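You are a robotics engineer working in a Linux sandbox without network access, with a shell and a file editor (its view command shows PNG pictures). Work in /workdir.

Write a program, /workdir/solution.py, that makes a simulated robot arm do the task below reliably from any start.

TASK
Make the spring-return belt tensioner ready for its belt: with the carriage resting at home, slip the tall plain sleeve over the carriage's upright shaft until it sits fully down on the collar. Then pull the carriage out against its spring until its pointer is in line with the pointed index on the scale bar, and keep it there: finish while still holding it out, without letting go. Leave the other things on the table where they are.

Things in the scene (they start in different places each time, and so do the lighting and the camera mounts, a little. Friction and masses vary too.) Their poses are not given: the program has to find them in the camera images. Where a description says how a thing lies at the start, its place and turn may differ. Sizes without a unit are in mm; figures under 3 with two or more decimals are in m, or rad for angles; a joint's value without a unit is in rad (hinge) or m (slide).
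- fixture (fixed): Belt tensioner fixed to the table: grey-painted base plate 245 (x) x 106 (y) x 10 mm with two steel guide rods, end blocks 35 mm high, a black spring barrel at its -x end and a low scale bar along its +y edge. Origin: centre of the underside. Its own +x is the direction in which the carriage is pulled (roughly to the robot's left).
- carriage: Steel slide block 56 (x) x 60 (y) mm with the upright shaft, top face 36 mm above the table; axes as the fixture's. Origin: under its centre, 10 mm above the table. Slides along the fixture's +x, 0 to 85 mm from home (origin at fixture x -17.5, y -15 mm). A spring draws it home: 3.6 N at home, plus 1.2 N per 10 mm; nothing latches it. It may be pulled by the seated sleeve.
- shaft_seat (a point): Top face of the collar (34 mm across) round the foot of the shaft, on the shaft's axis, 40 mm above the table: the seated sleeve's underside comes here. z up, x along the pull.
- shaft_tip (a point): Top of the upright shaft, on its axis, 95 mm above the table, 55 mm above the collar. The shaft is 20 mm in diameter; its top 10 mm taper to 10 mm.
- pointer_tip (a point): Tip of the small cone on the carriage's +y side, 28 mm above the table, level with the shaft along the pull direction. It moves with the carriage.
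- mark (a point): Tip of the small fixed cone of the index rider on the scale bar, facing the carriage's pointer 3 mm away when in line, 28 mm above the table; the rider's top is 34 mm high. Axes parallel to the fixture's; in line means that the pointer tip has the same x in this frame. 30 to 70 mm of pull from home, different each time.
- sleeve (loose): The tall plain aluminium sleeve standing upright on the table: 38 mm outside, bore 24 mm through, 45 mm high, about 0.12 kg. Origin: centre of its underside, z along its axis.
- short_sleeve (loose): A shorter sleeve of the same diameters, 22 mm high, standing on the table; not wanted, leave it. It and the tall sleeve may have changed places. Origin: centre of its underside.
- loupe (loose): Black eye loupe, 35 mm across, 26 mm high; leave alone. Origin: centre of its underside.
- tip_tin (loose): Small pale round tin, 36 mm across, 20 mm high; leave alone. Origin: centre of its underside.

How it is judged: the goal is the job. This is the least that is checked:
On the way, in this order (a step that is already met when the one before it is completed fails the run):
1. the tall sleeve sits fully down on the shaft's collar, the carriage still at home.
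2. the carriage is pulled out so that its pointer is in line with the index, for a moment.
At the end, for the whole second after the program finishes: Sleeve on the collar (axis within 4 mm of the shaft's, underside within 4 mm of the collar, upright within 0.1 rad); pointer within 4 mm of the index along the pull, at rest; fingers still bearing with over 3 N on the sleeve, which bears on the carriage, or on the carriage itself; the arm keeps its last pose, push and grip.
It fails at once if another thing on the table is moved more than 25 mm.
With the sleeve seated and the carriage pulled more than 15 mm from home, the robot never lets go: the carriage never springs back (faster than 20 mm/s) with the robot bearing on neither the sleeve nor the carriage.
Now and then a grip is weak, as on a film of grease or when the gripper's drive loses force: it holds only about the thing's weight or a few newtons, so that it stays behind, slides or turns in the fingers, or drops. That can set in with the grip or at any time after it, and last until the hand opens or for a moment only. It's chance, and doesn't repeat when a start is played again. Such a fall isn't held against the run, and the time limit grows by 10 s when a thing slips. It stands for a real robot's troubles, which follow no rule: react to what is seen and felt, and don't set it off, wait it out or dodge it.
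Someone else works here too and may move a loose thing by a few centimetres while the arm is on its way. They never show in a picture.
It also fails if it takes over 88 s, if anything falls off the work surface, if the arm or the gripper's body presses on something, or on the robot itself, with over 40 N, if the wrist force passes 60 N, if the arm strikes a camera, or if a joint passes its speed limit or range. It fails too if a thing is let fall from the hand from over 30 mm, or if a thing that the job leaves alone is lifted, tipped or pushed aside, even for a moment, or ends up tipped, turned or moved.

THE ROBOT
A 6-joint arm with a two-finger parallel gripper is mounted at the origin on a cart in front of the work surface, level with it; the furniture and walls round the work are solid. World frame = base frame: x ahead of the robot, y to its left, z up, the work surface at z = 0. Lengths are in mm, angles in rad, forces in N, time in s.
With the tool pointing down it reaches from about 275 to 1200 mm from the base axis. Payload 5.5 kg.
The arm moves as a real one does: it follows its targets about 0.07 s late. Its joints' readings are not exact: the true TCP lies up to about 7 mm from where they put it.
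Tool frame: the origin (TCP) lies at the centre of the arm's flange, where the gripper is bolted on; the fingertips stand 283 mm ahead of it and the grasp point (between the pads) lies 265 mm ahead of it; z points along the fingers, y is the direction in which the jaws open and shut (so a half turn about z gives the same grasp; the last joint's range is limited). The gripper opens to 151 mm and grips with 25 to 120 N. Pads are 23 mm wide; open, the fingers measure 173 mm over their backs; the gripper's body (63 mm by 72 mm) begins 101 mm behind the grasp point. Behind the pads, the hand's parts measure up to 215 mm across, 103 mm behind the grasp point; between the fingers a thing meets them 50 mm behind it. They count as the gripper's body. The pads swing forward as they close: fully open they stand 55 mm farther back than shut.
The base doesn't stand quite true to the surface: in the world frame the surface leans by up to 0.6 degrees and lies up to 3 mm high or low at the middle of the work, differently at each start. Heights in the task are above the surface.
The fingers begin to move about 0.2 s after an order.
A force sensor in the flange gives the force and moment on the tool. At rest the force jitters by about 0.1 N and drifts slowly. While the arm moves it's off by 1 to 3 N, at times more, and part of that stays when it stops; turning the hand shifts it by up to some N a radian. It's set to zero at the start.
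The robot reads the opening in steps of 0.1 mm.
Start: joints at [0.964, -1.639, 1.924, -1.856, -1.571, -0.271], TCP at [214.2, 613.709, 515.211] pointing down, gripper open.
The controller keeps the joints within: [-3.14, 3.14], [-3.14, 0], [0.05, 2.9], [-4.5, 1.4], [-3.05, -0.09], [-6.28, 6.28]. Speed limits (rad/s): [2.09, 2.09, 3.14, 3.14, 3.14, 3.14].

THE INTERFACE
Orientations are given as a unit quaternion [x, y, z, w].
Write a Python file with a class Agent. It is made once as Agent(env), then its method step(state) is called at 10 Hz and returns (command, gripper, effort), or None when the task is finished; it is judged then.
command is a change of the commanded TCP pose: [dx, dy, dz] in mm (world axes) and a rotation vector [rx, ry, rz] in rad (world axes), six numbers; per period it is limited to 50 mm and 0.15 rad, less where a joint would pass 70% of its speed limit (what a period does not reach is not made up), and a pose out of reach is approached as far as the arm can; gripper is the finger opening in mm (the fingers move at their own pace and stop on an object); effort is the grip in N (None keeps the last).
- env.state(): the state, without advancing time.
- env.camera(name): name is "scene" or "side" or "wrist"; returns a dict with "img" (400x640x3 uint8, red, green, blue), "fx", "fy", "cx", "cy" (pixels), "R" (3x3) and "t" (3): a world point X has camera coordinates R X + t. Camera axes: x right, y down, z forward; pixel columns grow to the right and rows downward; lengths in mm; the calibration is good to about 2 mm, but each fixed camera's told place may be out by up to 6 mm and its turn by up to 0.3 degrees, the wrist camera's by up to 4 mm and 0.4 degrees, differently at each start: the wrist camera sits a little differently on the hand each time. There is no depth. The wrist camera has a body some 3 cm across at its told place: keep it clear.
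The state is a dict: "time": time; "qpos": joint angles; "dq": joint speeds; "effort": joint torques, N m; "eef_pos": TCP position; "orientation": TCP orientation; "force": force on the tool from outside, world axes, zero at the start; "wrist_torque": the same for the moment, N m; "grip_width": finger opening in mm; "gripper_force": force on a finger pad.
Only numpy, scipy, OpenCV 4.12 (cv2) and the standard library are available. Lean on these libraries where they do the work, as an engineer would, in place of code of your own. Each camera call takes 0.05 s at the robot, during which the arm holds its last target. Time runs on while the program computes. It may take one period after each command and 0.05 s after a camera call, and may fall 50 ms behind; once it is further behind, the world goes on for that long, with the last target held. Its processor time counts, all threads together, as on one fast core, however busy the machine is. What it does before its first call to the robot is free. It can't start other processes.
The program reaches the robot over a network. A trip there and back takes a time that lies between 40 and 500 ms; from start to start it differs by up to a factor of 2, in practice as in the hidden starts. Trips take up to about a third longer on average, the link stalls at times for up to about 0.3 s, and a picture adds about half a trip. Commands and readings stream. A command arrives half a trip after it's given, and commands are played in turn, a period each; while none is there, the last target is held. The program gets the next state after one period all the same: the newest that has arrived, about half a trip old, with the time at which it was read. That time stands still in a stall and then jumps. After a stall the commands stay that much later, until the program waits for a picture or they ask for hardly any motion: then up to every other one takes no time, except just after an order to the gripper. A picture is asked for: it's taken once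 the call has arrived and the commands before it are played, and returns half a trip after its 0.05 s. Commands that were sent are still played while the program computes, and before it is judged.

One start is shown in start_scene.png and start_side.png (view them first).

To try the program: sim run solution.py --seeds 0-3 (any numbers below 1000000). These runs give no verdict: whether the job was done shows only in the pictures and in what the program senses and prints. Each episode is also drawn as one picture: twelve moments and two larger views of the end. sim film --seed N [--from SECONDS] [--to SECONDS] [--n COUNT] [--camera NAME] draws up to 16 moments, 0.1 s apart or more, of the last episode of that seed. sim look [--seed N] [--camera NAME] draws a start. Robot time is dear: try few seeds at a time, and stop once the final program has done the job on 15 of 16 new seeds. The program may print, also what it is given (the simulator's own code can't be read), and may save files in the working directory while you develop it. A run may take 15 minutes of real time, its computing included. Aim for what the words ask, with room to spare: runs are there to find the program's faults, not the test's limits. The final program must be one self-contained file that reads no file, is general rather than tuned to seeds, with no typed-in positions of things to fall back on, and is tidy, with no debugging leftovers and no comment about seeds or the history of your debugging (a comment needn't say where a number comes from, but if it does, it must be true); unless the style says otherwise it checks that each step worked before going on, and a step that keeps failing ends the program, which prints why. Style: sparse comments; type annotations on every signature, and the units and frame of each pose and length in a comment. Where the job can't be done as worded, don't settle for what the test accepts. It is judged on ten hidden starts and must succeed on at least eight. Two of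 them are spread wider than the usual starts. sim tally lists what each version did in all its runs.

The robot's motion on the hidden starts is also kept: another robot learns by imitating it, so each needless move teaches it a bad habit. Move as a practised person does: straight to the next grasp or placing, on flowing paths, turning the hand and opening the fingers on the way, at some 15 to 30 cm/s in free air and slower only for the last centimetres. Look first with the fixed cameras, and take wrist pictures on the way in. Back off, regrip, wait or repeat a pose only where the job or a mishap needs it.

View /workdir/start_scene.png

View /workdir/start_side.png

```bash
cd /workdir; ls -la; sim --help; sim run --help; sim film --help; sim look --help; nproc; python3 -V
```

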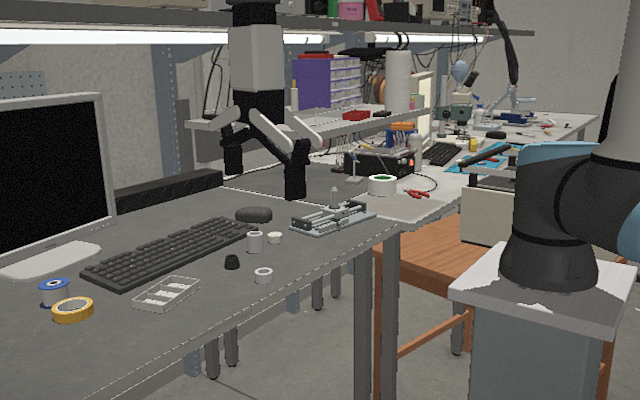

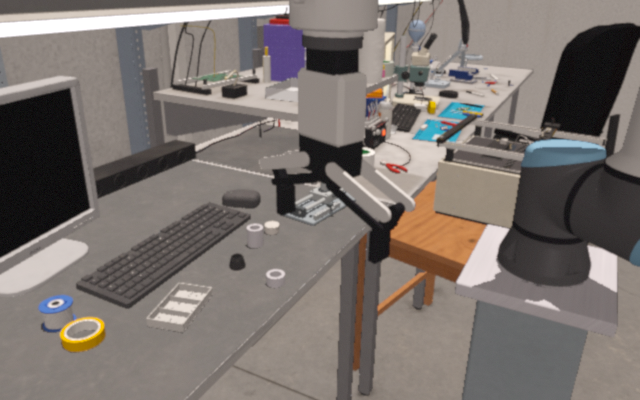

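```text
total 800
drwxr-xr-x  3 agent agent   4096 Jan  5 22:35 .
drwxr-xr-x 23 root  root    4096 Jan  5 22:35 ..
drwxr-xr-x  2 agent agent   4096 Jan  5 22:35 pics
-rw-r--r--  1 agent agent 455158 Jan  1  1970 start_scene.png
-rw-r--r--  1 agent agent 347353 Jan  1  1970 start_side.png
usage: sim [-h] {run,look,film,tally} ...

positional arguments:
  {run,look,film,tally}

options:
  -h, --help            show this help message and exit
usage: sim run [-h] [--seeds SEEDS] [--film] program

positional arguments:
  program

options:
  -h, --help     show this help message and exit
  --seeds SEEDS
  --film
usage: sim film [-h] [--seed SEED] [--from START] [--to STOP] [--n N]
                [--camera CAMERA]

options:
  -h, --help       show this help message and exit
  --seed SEED
  --from START
  --to STOP
  --n N
  --camera CAMERA
usage: sim look [-h] [--seed SEED] [--camera CAMERA]

options:
  -h, --help       show this help message and exit
  --seed SEED
  --camera CAMERA
4
Python 3.13.15
```

```bash
cd /workdir; mkdir -p d; cat > p0.py <<'E'
import numpy as np, pickle, time, os
class Agent:
    def __init__(s, env): s.env=env
    def step(s, st):
        np.set_printoptions(precision=3,suppress=True)
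        d={'st':st}
        print(st)
        for n in ('scene','side','wrist'):
            c=s.env.camera(n); d[n]=c
            print(n,c['fx'],c['fy'],c['cx'],c['cy'],np.array(c['R']),-np.array(c['R']).T@c['t'], s.env.state()['time'], list(c))
        k=len(os.listdir('/workdir/d'))
        pickle.dump(d,open(f'/workdir/d/s{k}_{os.getpid()}.pkl','wb'))
        return None
E
time sim run p0.py --seeds 0-3; ls d pics
```

```text
seed 0: ran (3.03 s)
  peaks (forces smoothed over 0.04 s; joint_speed as a share of its limit): {'wrist_N': 0.04, 'joint_speed': 0.0}
  printed:
    {'time': 0.0, 'qpos': array([ 0.964, -1.639,  1.924, -1.856, -1.571, -0.271]), 'dq': array([ 0.001, -0.   , -0.001, -0.   , -0.001,  0.   ]), 'effort': array([  0.027, -40.411, -47.197,  -4.556,  -0.025,   0.01 ]), 'eef_pos': array([214.204, 613.692, 515.192]), 'orientation': array([ 0.815,  0.579, -0.   ,  0.   ]), 'force': array([0., 0., 0.]), 'wrist_torque': array([-0., -0.,  0.]), 'gripper_force': 0.0, 'grip_width': 150.82399999999998}
    scene 539.5438566917342 539.5438566917342 324.0373101317135 200.78031430817714 [[-0.828 -0.56  -0.028]
     [-0.14   0.255 -0.957]
     [ 0.543 -0.788 -0.289]] [-228.225 1081.281  473.468] 0.3833 ['img', 'fx', 'fy', 'cx', 'cy', 'R', 't']
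    side 519.9983337365996 519.9983337365996 328.3383369972952 191.32392930559655 [[-0.894 -0.448 -0.017]
     [-0.144  0.322 -0.936]
     [ 0.424 -0.834 -0.353]] [ -40.744 1125.728  554.949] 0.9333 ['img', 'fx', 'fy', 'cx', 'cy', 'R', 't']
    wrist 361.5776735222612 361.5776735222612 322.41958548078867 194.87155449445342 [[ 0.944 -0.329 -0.   ]
     [-0.308 -0.884  0.352]
     [-0.116 -0.332 -0.936]] [245.468 703.76  453.685] 1.5583 ['img', 'fx', 'fy', 'cx', 'cy', 'R', 't']
seed 1: ran (2.52 s)
  peaks (forces smoothed over 0.04 s; joint_speed as a share of its limit): {'wrist_N': 0.03, 'joint_speed': 0.0}
  printed:
    {'time': 0.0, 'qpos': array([ 0.964, -1.639,  1.924, -1.856, -1.571, -0.271]), 'dq': array([-0.   ,  0.   , -0.001, -0.   ,  0.001,  0.001]), 'effort': array([ -0.421, -39.639, -47.334,  -4.582,  -0.007,   0.023]), 'eef_pos': array([214.199, 613.713, 515.203]), 'orientation': array([ 0.815,  0.579,  0.   , -0.   ]), 'force': array([0., 0., 0.]), 'wrist_torque': array([0.005, 0.003, 0.002]), 'gripper_force': 0.0, 'grip_width': 150.82399999999998}
    scene 539.5438566917342 539.5438566917342 324.0373101317135 200.78031430817714 [[-0.811 -0.585  0.002]
     [-0.173  0.236 -0.956]
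     [ 0.559 -0.776 -0.293]] [-208.242 1102.542  472.887] 0.275 ['img', 'fx', 'fy', 'cx', 'cy', 'R', 't']
    side 519.9983337365996 519.9983337365996 328.3383369972952 191.32392930559655 [[-0.902 -0.432  0.001]
     [-0.161  0.334 -0.929]
     [ 0.401 -0.838 -0.371]] [ -18.524 1134.105  573.101] 0.6833 ['img', 'fx', 'fy', 'cx', 'cy', 'R', 't']
    wrist 361.5776735222612 361.5776735222612 322.41958548078867 194.87155449445342 [[ 0.944 -0.329 -0.   ]
     [-0.308 -0.884  0.352]
     [-0.116 -0.332 -0.936]] [245.462 703.763 453.684] 1.075 ['img', 'fx', 'fy', 'cx', 'cy', 'R', 't']
seed 2: ran (2.88 s)
  peaks (forces smoothed over 0.04 s; joint_speed as a share of its limit): {'wrist_N': 0.03, 'joint_speed': 0.0}
  printed:
    {'time': 0.0, 'qpos': array([ 0.964, -1.639,  1.924, -1.856, -1.571, -0.271]), 'dq': array([-0.   , -0.   ,  0.001,  0.   ,  0.   , -0.001]), 'effort': array([  0.137, -40.653, -47.164,  -4.549,  -0.02 ,  -0.018]), 'eef_pos': array([214.179, 613.713, 515.19 ]), 'orientation': array([ 0.815,  0.579, -0.   ,  0.   ]), 'force': array([0., 0., 0.]), 'wrist_torque': array([-0.   ,  0.001,  0.001]), 'gripper_force': 0.0, 'grip_width': 150.82399999999998}
    scene 539.5438566917342 539.5438566917342 324.0373101317135 200.78031430817714 [[-0.816 -0.578 -0.003]
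     [-0.169  0.244 -0.955]
     [ 0.553 -0.778 -0.297]] [-233.809 1080.298  478.751] 0.3833 ['img', 'fx', 'fy', 'cx', 'cy', 'R', 't']
    side 519.9983337365996 519.9983337365996 328.3383369972952 191.32392930559655 [[-0.891 -0.453 -0.029]
     [-0.141  0.336 -0.931]
     [ 0.432 -0.826 -0.364]] [ -19.174 1124.804  570.397] 0.8917 ['img', 'fx', 'fy', 'cx', 'cy', 'R', 't']
    wrist 361.5776735222612 361.5776735222612 322.41958548078867 194.87155449445342 [[ 0.944 -0.329 -0.   ]
     [-0.308 -0.884  0.352]
     [-0.116 -0.332 -0.936]] [245.456 703.763 453.684] 1.3583 ['img', 'fx', 'fy', 'cx', 'cy', 'R', 't']
seed 3: ran (2.63 s)
  peaks (forces smoothed over 0.04 s; joint_speed as a share of its limit): {'wrist_N': 0.04, 'joint_speed': 0.0}
  printed:
    {'time': 0.0, 'qpos': array([ 0.964, -1.639,  1.924, -1.856, -1.571, -0.271]), 'dq': array([-0.   ,  0.001, -0.   ,  0.001, -0.001, -0.   ]), 'effort': array([  0.525, -40.803, -47.147,  -4.518,   0.02 ,  -0.004]), 'eef_pos': array([214.19 , 613.717, 515.208]), 'orientation': array([ 0.815,  0.579, -0.   , -0.   ]), 'force': array([0., 0., 0.]), 'wrist_torque': array([-0.004,  0.001,  0.003]), 'gripper_force': 0.0, 'grip_width': 150.82399999999998}
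    scene 539.5438566917342 539.5438566917342 324.0373101317135 200.78031430817714 [[-0.81  -0.586  0.013]
     [-0.173  0.219 -0.96 ]
     [ 0.56  -0.78  -0.279]] [-228.118 1093.913  470.797] 0.3 ['img', 'fx', 'fy', 'cx', 'cy', 'R', 't']
    side 519.9983337365996 519.9983337365996 328.3383369972952 191.32392930559655 [[-0.878 -0.478  0.017]
     [-0.187  0.31  -0.932]
     [ 0.44  -0.822 -0.361]] [ -46.763 1124.676  556.089] 0.7917 ['img', 'fx', 'fy', 'cx', 'cy', 'R', 't']
    wrist 361.5776735222612 361.5776735222612 322.41958548078867 194.87155449445342 [[ 0.944 -0.329 -0.   ]
     [-0.308 -0.884  0.352]
     [-0.116 -0.332 -0.936]] [245.465 703.763 453.685] 1.2083 ['img', 'fx', 'fy', 'cx', 'cy', 'R', 't']
4 run
d:
s0_873.pkl
s1_874.pkl
s2_872.pkl
s3_875.pkl

pics:

real	0m5.994s
user	0m0.023s
sys	0m0.000s
```

```bash
cd /workdir; rm d/*; sed -i 's/^        print(st)//; s/^            print(n.*//' p0.py;  sim run p0.py --seeds 0-15 | tail -1; cat > v0.py <<'E'
import pickle,glob,cv2,numpy as np
fs=sorted(glob.glob('d/s*.pkl'),key=lambda f:int(f.split('_')[1][:-4]))
D=[pickle.load(open(f,'rb')) for f in fs]
def mos(ims,n): return np.vstack([np.hstack(ims[i:i+n]) for i in range(0,len(ims),n)])[:,:,::-1]
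cv2.imwrite('a.png',mos([cv2.resize(d['scene']['img'][150:320,170:420],None,fx=2,fy=2,interpolation=cv2.INTER_CUBIC) for d in D],4))
cv2.imwrite('b.png',mos([cv2.resize(d['side']['img'][150:320,170:420],None,fx=2,fy=2,interpolation=cv2.INTER_CUBIC) for d in D],4))
cv2.imwrite('c.png',mos([d['wrist']['img'] for d in D[:4]],2))
E
python3 v0.py; ls pics
```

View /workdir/a.png

View /workdir/b.png

View /workdir/c.png

```text
16 run
```

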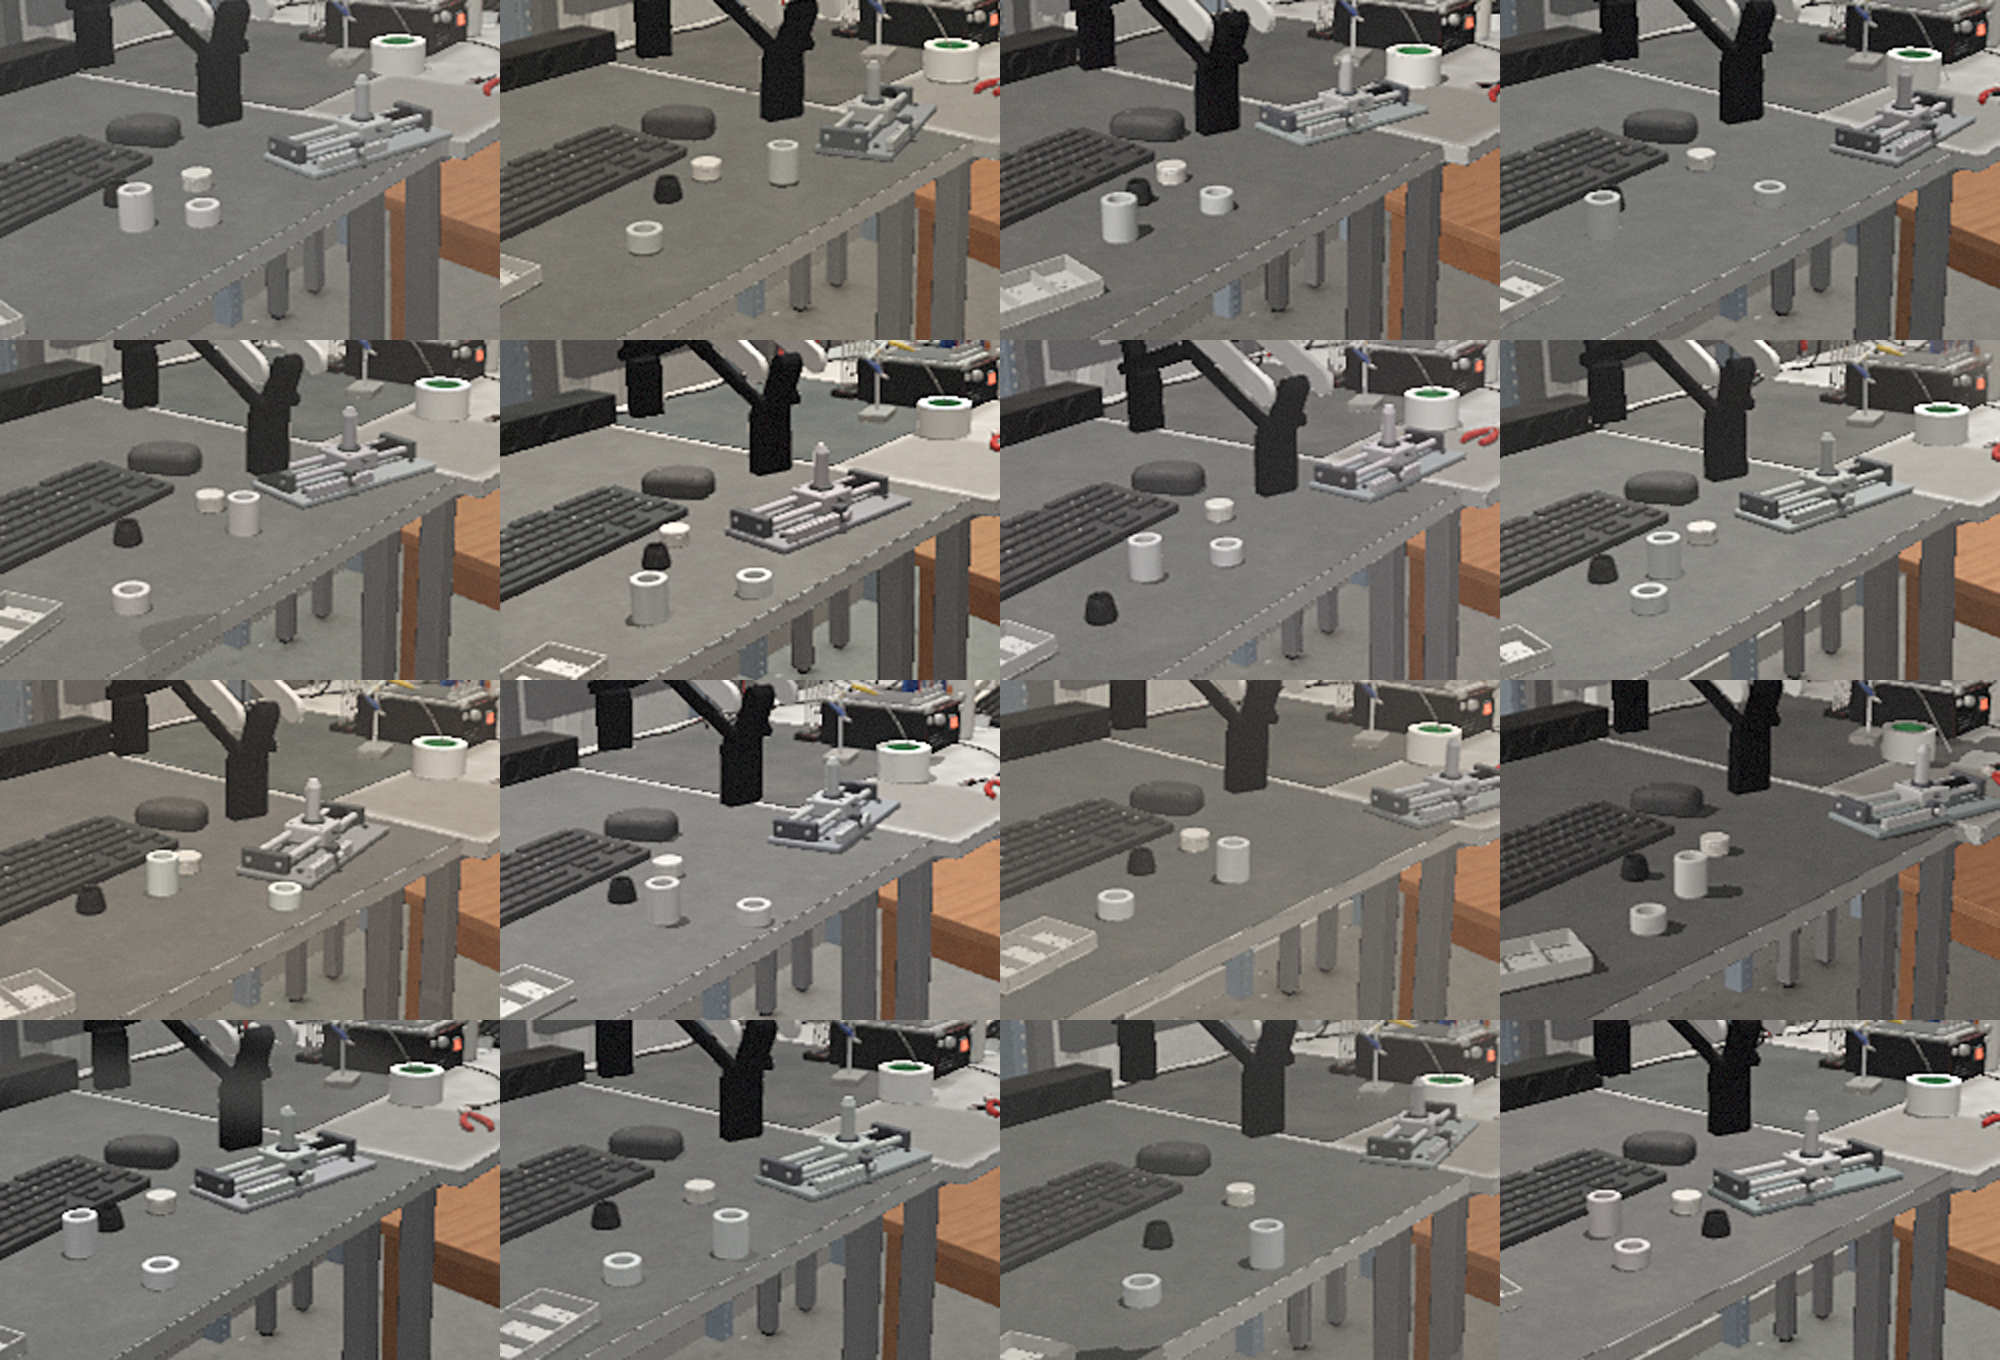

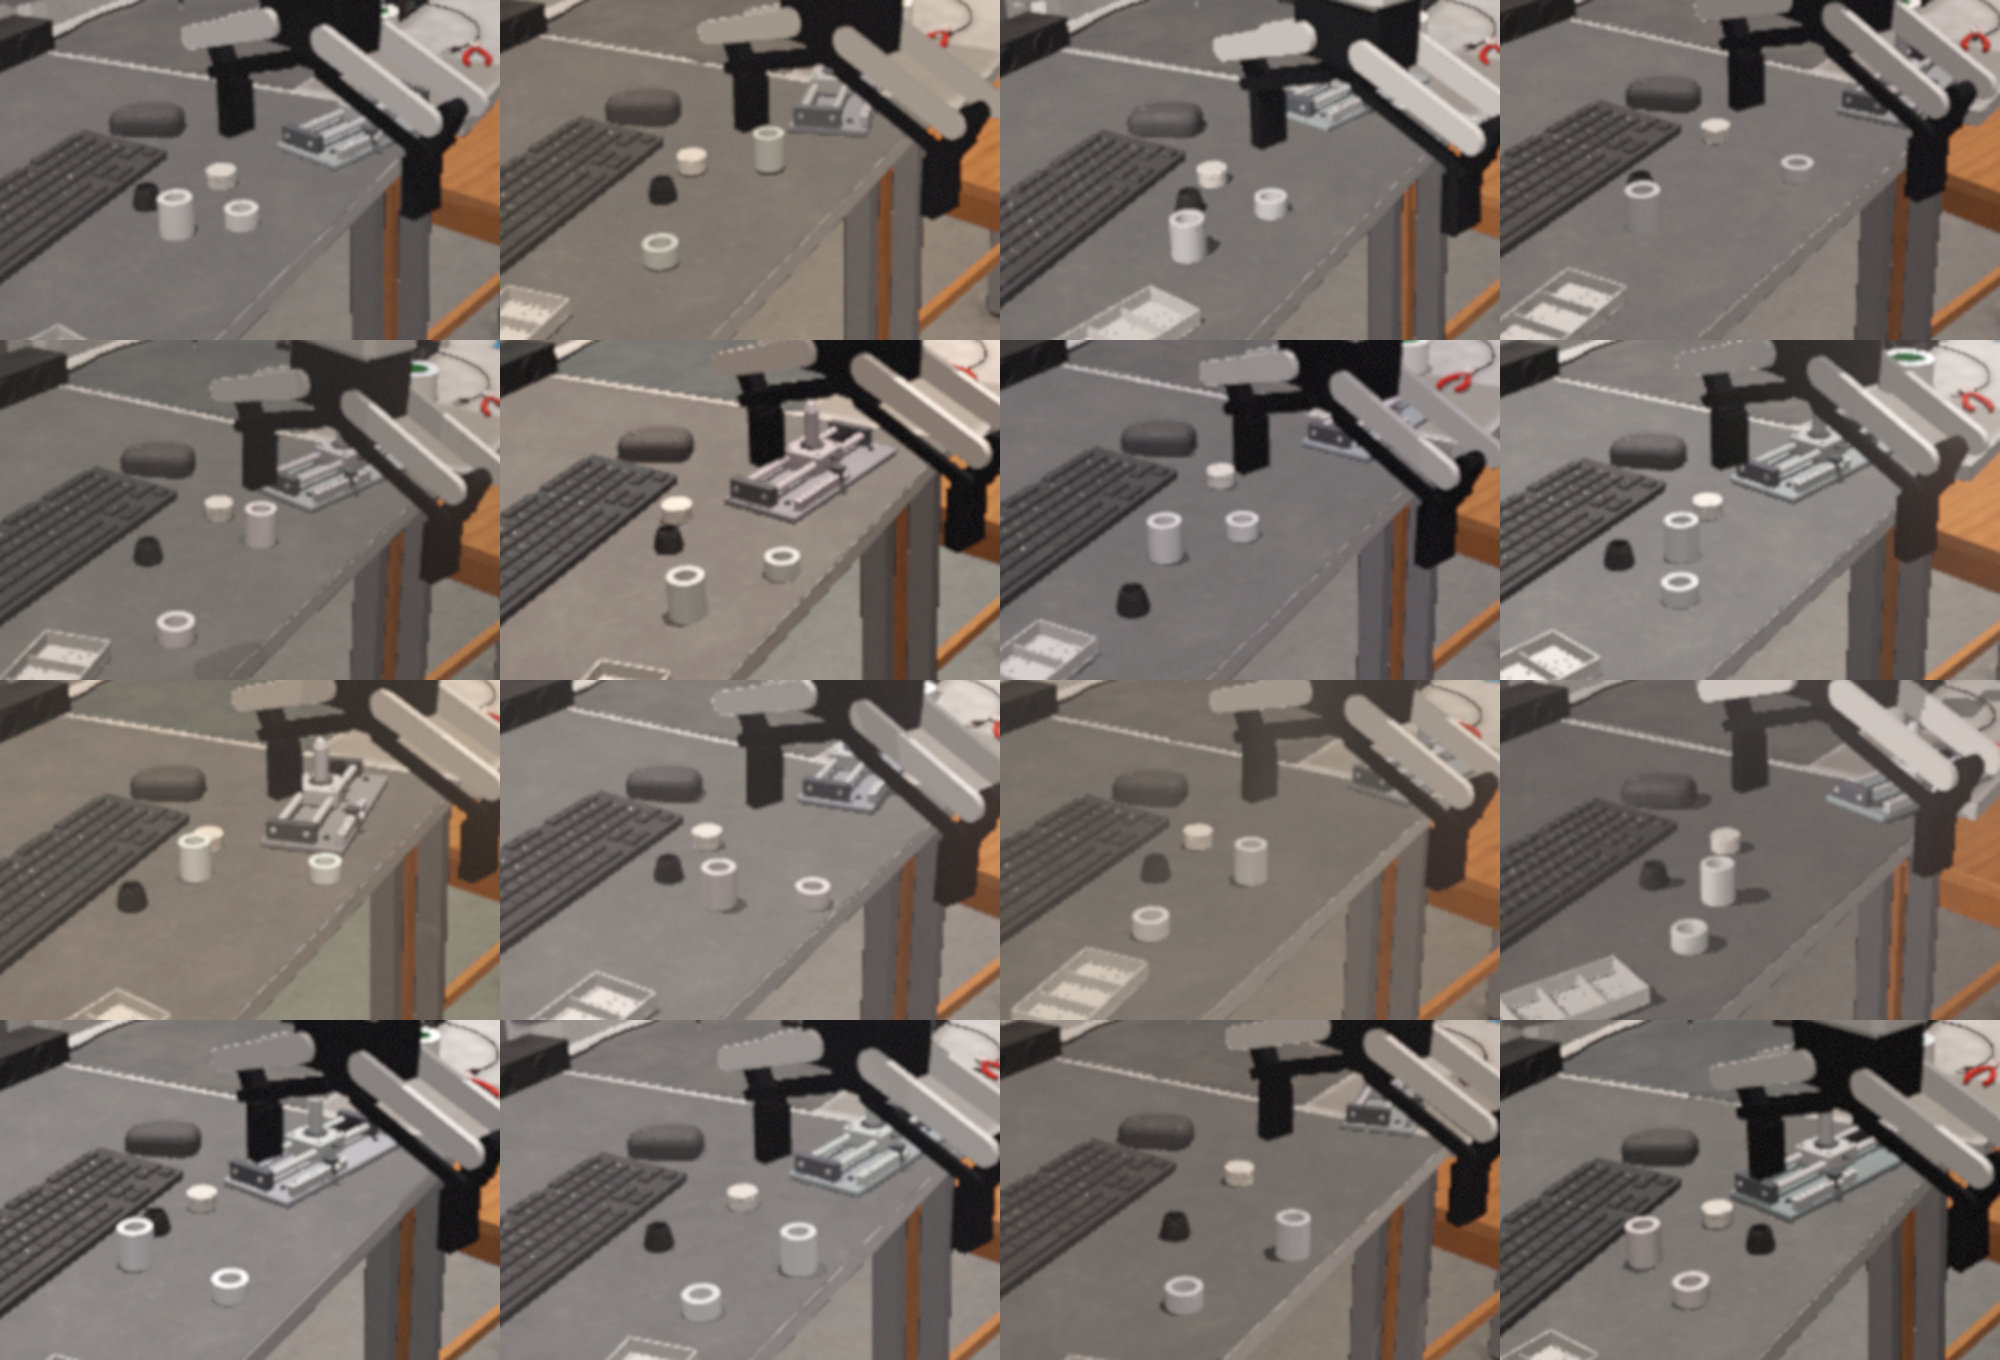

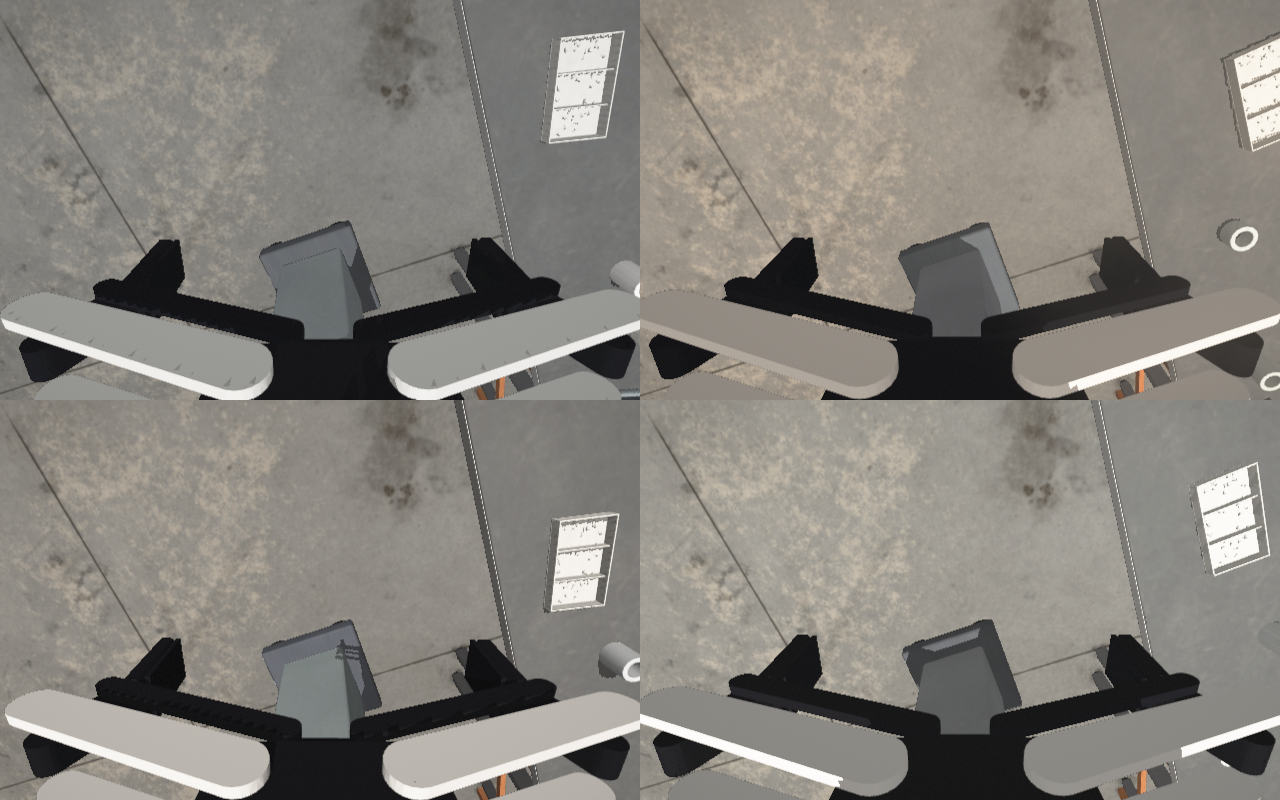

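```bash
cd /workdir; cat > u.py <<'E'
import pickle,glob,cv2,numpy as np
from scipy.spatial.transform import Rotation as Rot
np.set_printoptions(precision=3,suppress=True,linewidth=160)
def starts():
    fs=sorted(glob.glob('d/s*.pkl'),key=lambda f:int(f.split('_')[1][:-4]))
    return [pickle.load(open(f,'rb')) for f in fs]
def mos(ims,n):
    ims=list(ims)
    while len(ims)%n: ims.append(ims[0]*0)
    return np.vstack([np.hstack(ims[i:i+n]) for i in range(0,len(ims),n)])[:,:,::-1]
def proj(c,P):
    q=np.asarray(P)@np.array(c['R']).T+c['t']
    return np.stack([c['fx']*q[...,0]/q[...,2]+c['cx'],c['fy']*q[...,1]/q[...,2]+c['cy']],-1)
def back(c,uv,z):
    R=np.array(c['R']);o=-R.T@c['t'];d=R.T@[(uv[0]-c['cx'])/c['fx'],(uv[1]-c['cy'])/c['fy'],1]
    return o+d*(z-o[2])/d[2]
def rect(c,xs,ys,z):
    X,Y=np.meshgrid(xs,ys); uv=proj(c,np.stack([X,Y,X*0+z],-1)).astype(np.float32)
    return cv2.remap(c['img'],uv[...,0],uv[...,1],cv2.INTER_CUBIC)
E
cat > v1.py <<'E'
from u import *
D=starts()
ims=[]
for d in D[:8]:
    im=rect(d['scene'],np.arange(300,1000,2.),np.arange(700,-500,-2.),0)
    im[::50]=(255,0,0); im[:,::50]=(255,0,0); ims.append(im)
cv2.imwrite('a.png',mos(ims,4))
for d in D[:3]:
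    R=Rot.from_quat(d['st']['orientation']).as_matrix(); c=d['wrist']
    print(R, R.T@(-np.array(c['R']).T@c['t']-d['st']['eef_pos']), np.array(c['R'])@R)
E
python3 v1.py
```

View /workdir/a.png

```text
[[ 0.329  0.944 -0.   ]
 [ 0.944 -0.329 -0.   ]
 [-0.    -0.    -1.   ]] [95.342 -0.158 61.504] [[ 0.001  1.     0.   ]
 [-0.936  0.001 -0.351]
 [-0.351 -0.     0.936]]
[[ 0.33   0.944  0.   ]
 [ 0.944 -0.33   0.   ]
 [ 0.    -0.    -1.   ]] [95.321 -0.157 61.519] [[ 0.001  1.     0.   ]
 [-0.936  0.001 -0.352]
 [-0.352 -0.     0.936]]
[[ 0.33   0.944  0.   ]
 [ 0.944 -0.33  -0.   ]
 [-0.     0.    -1.   ]] [95.329 -0.144 61.502] [[ 0.001  1.     0.   ]
 [-0.936  0.001 -0.351]
 [-0.351 -0.     0.936]]
```

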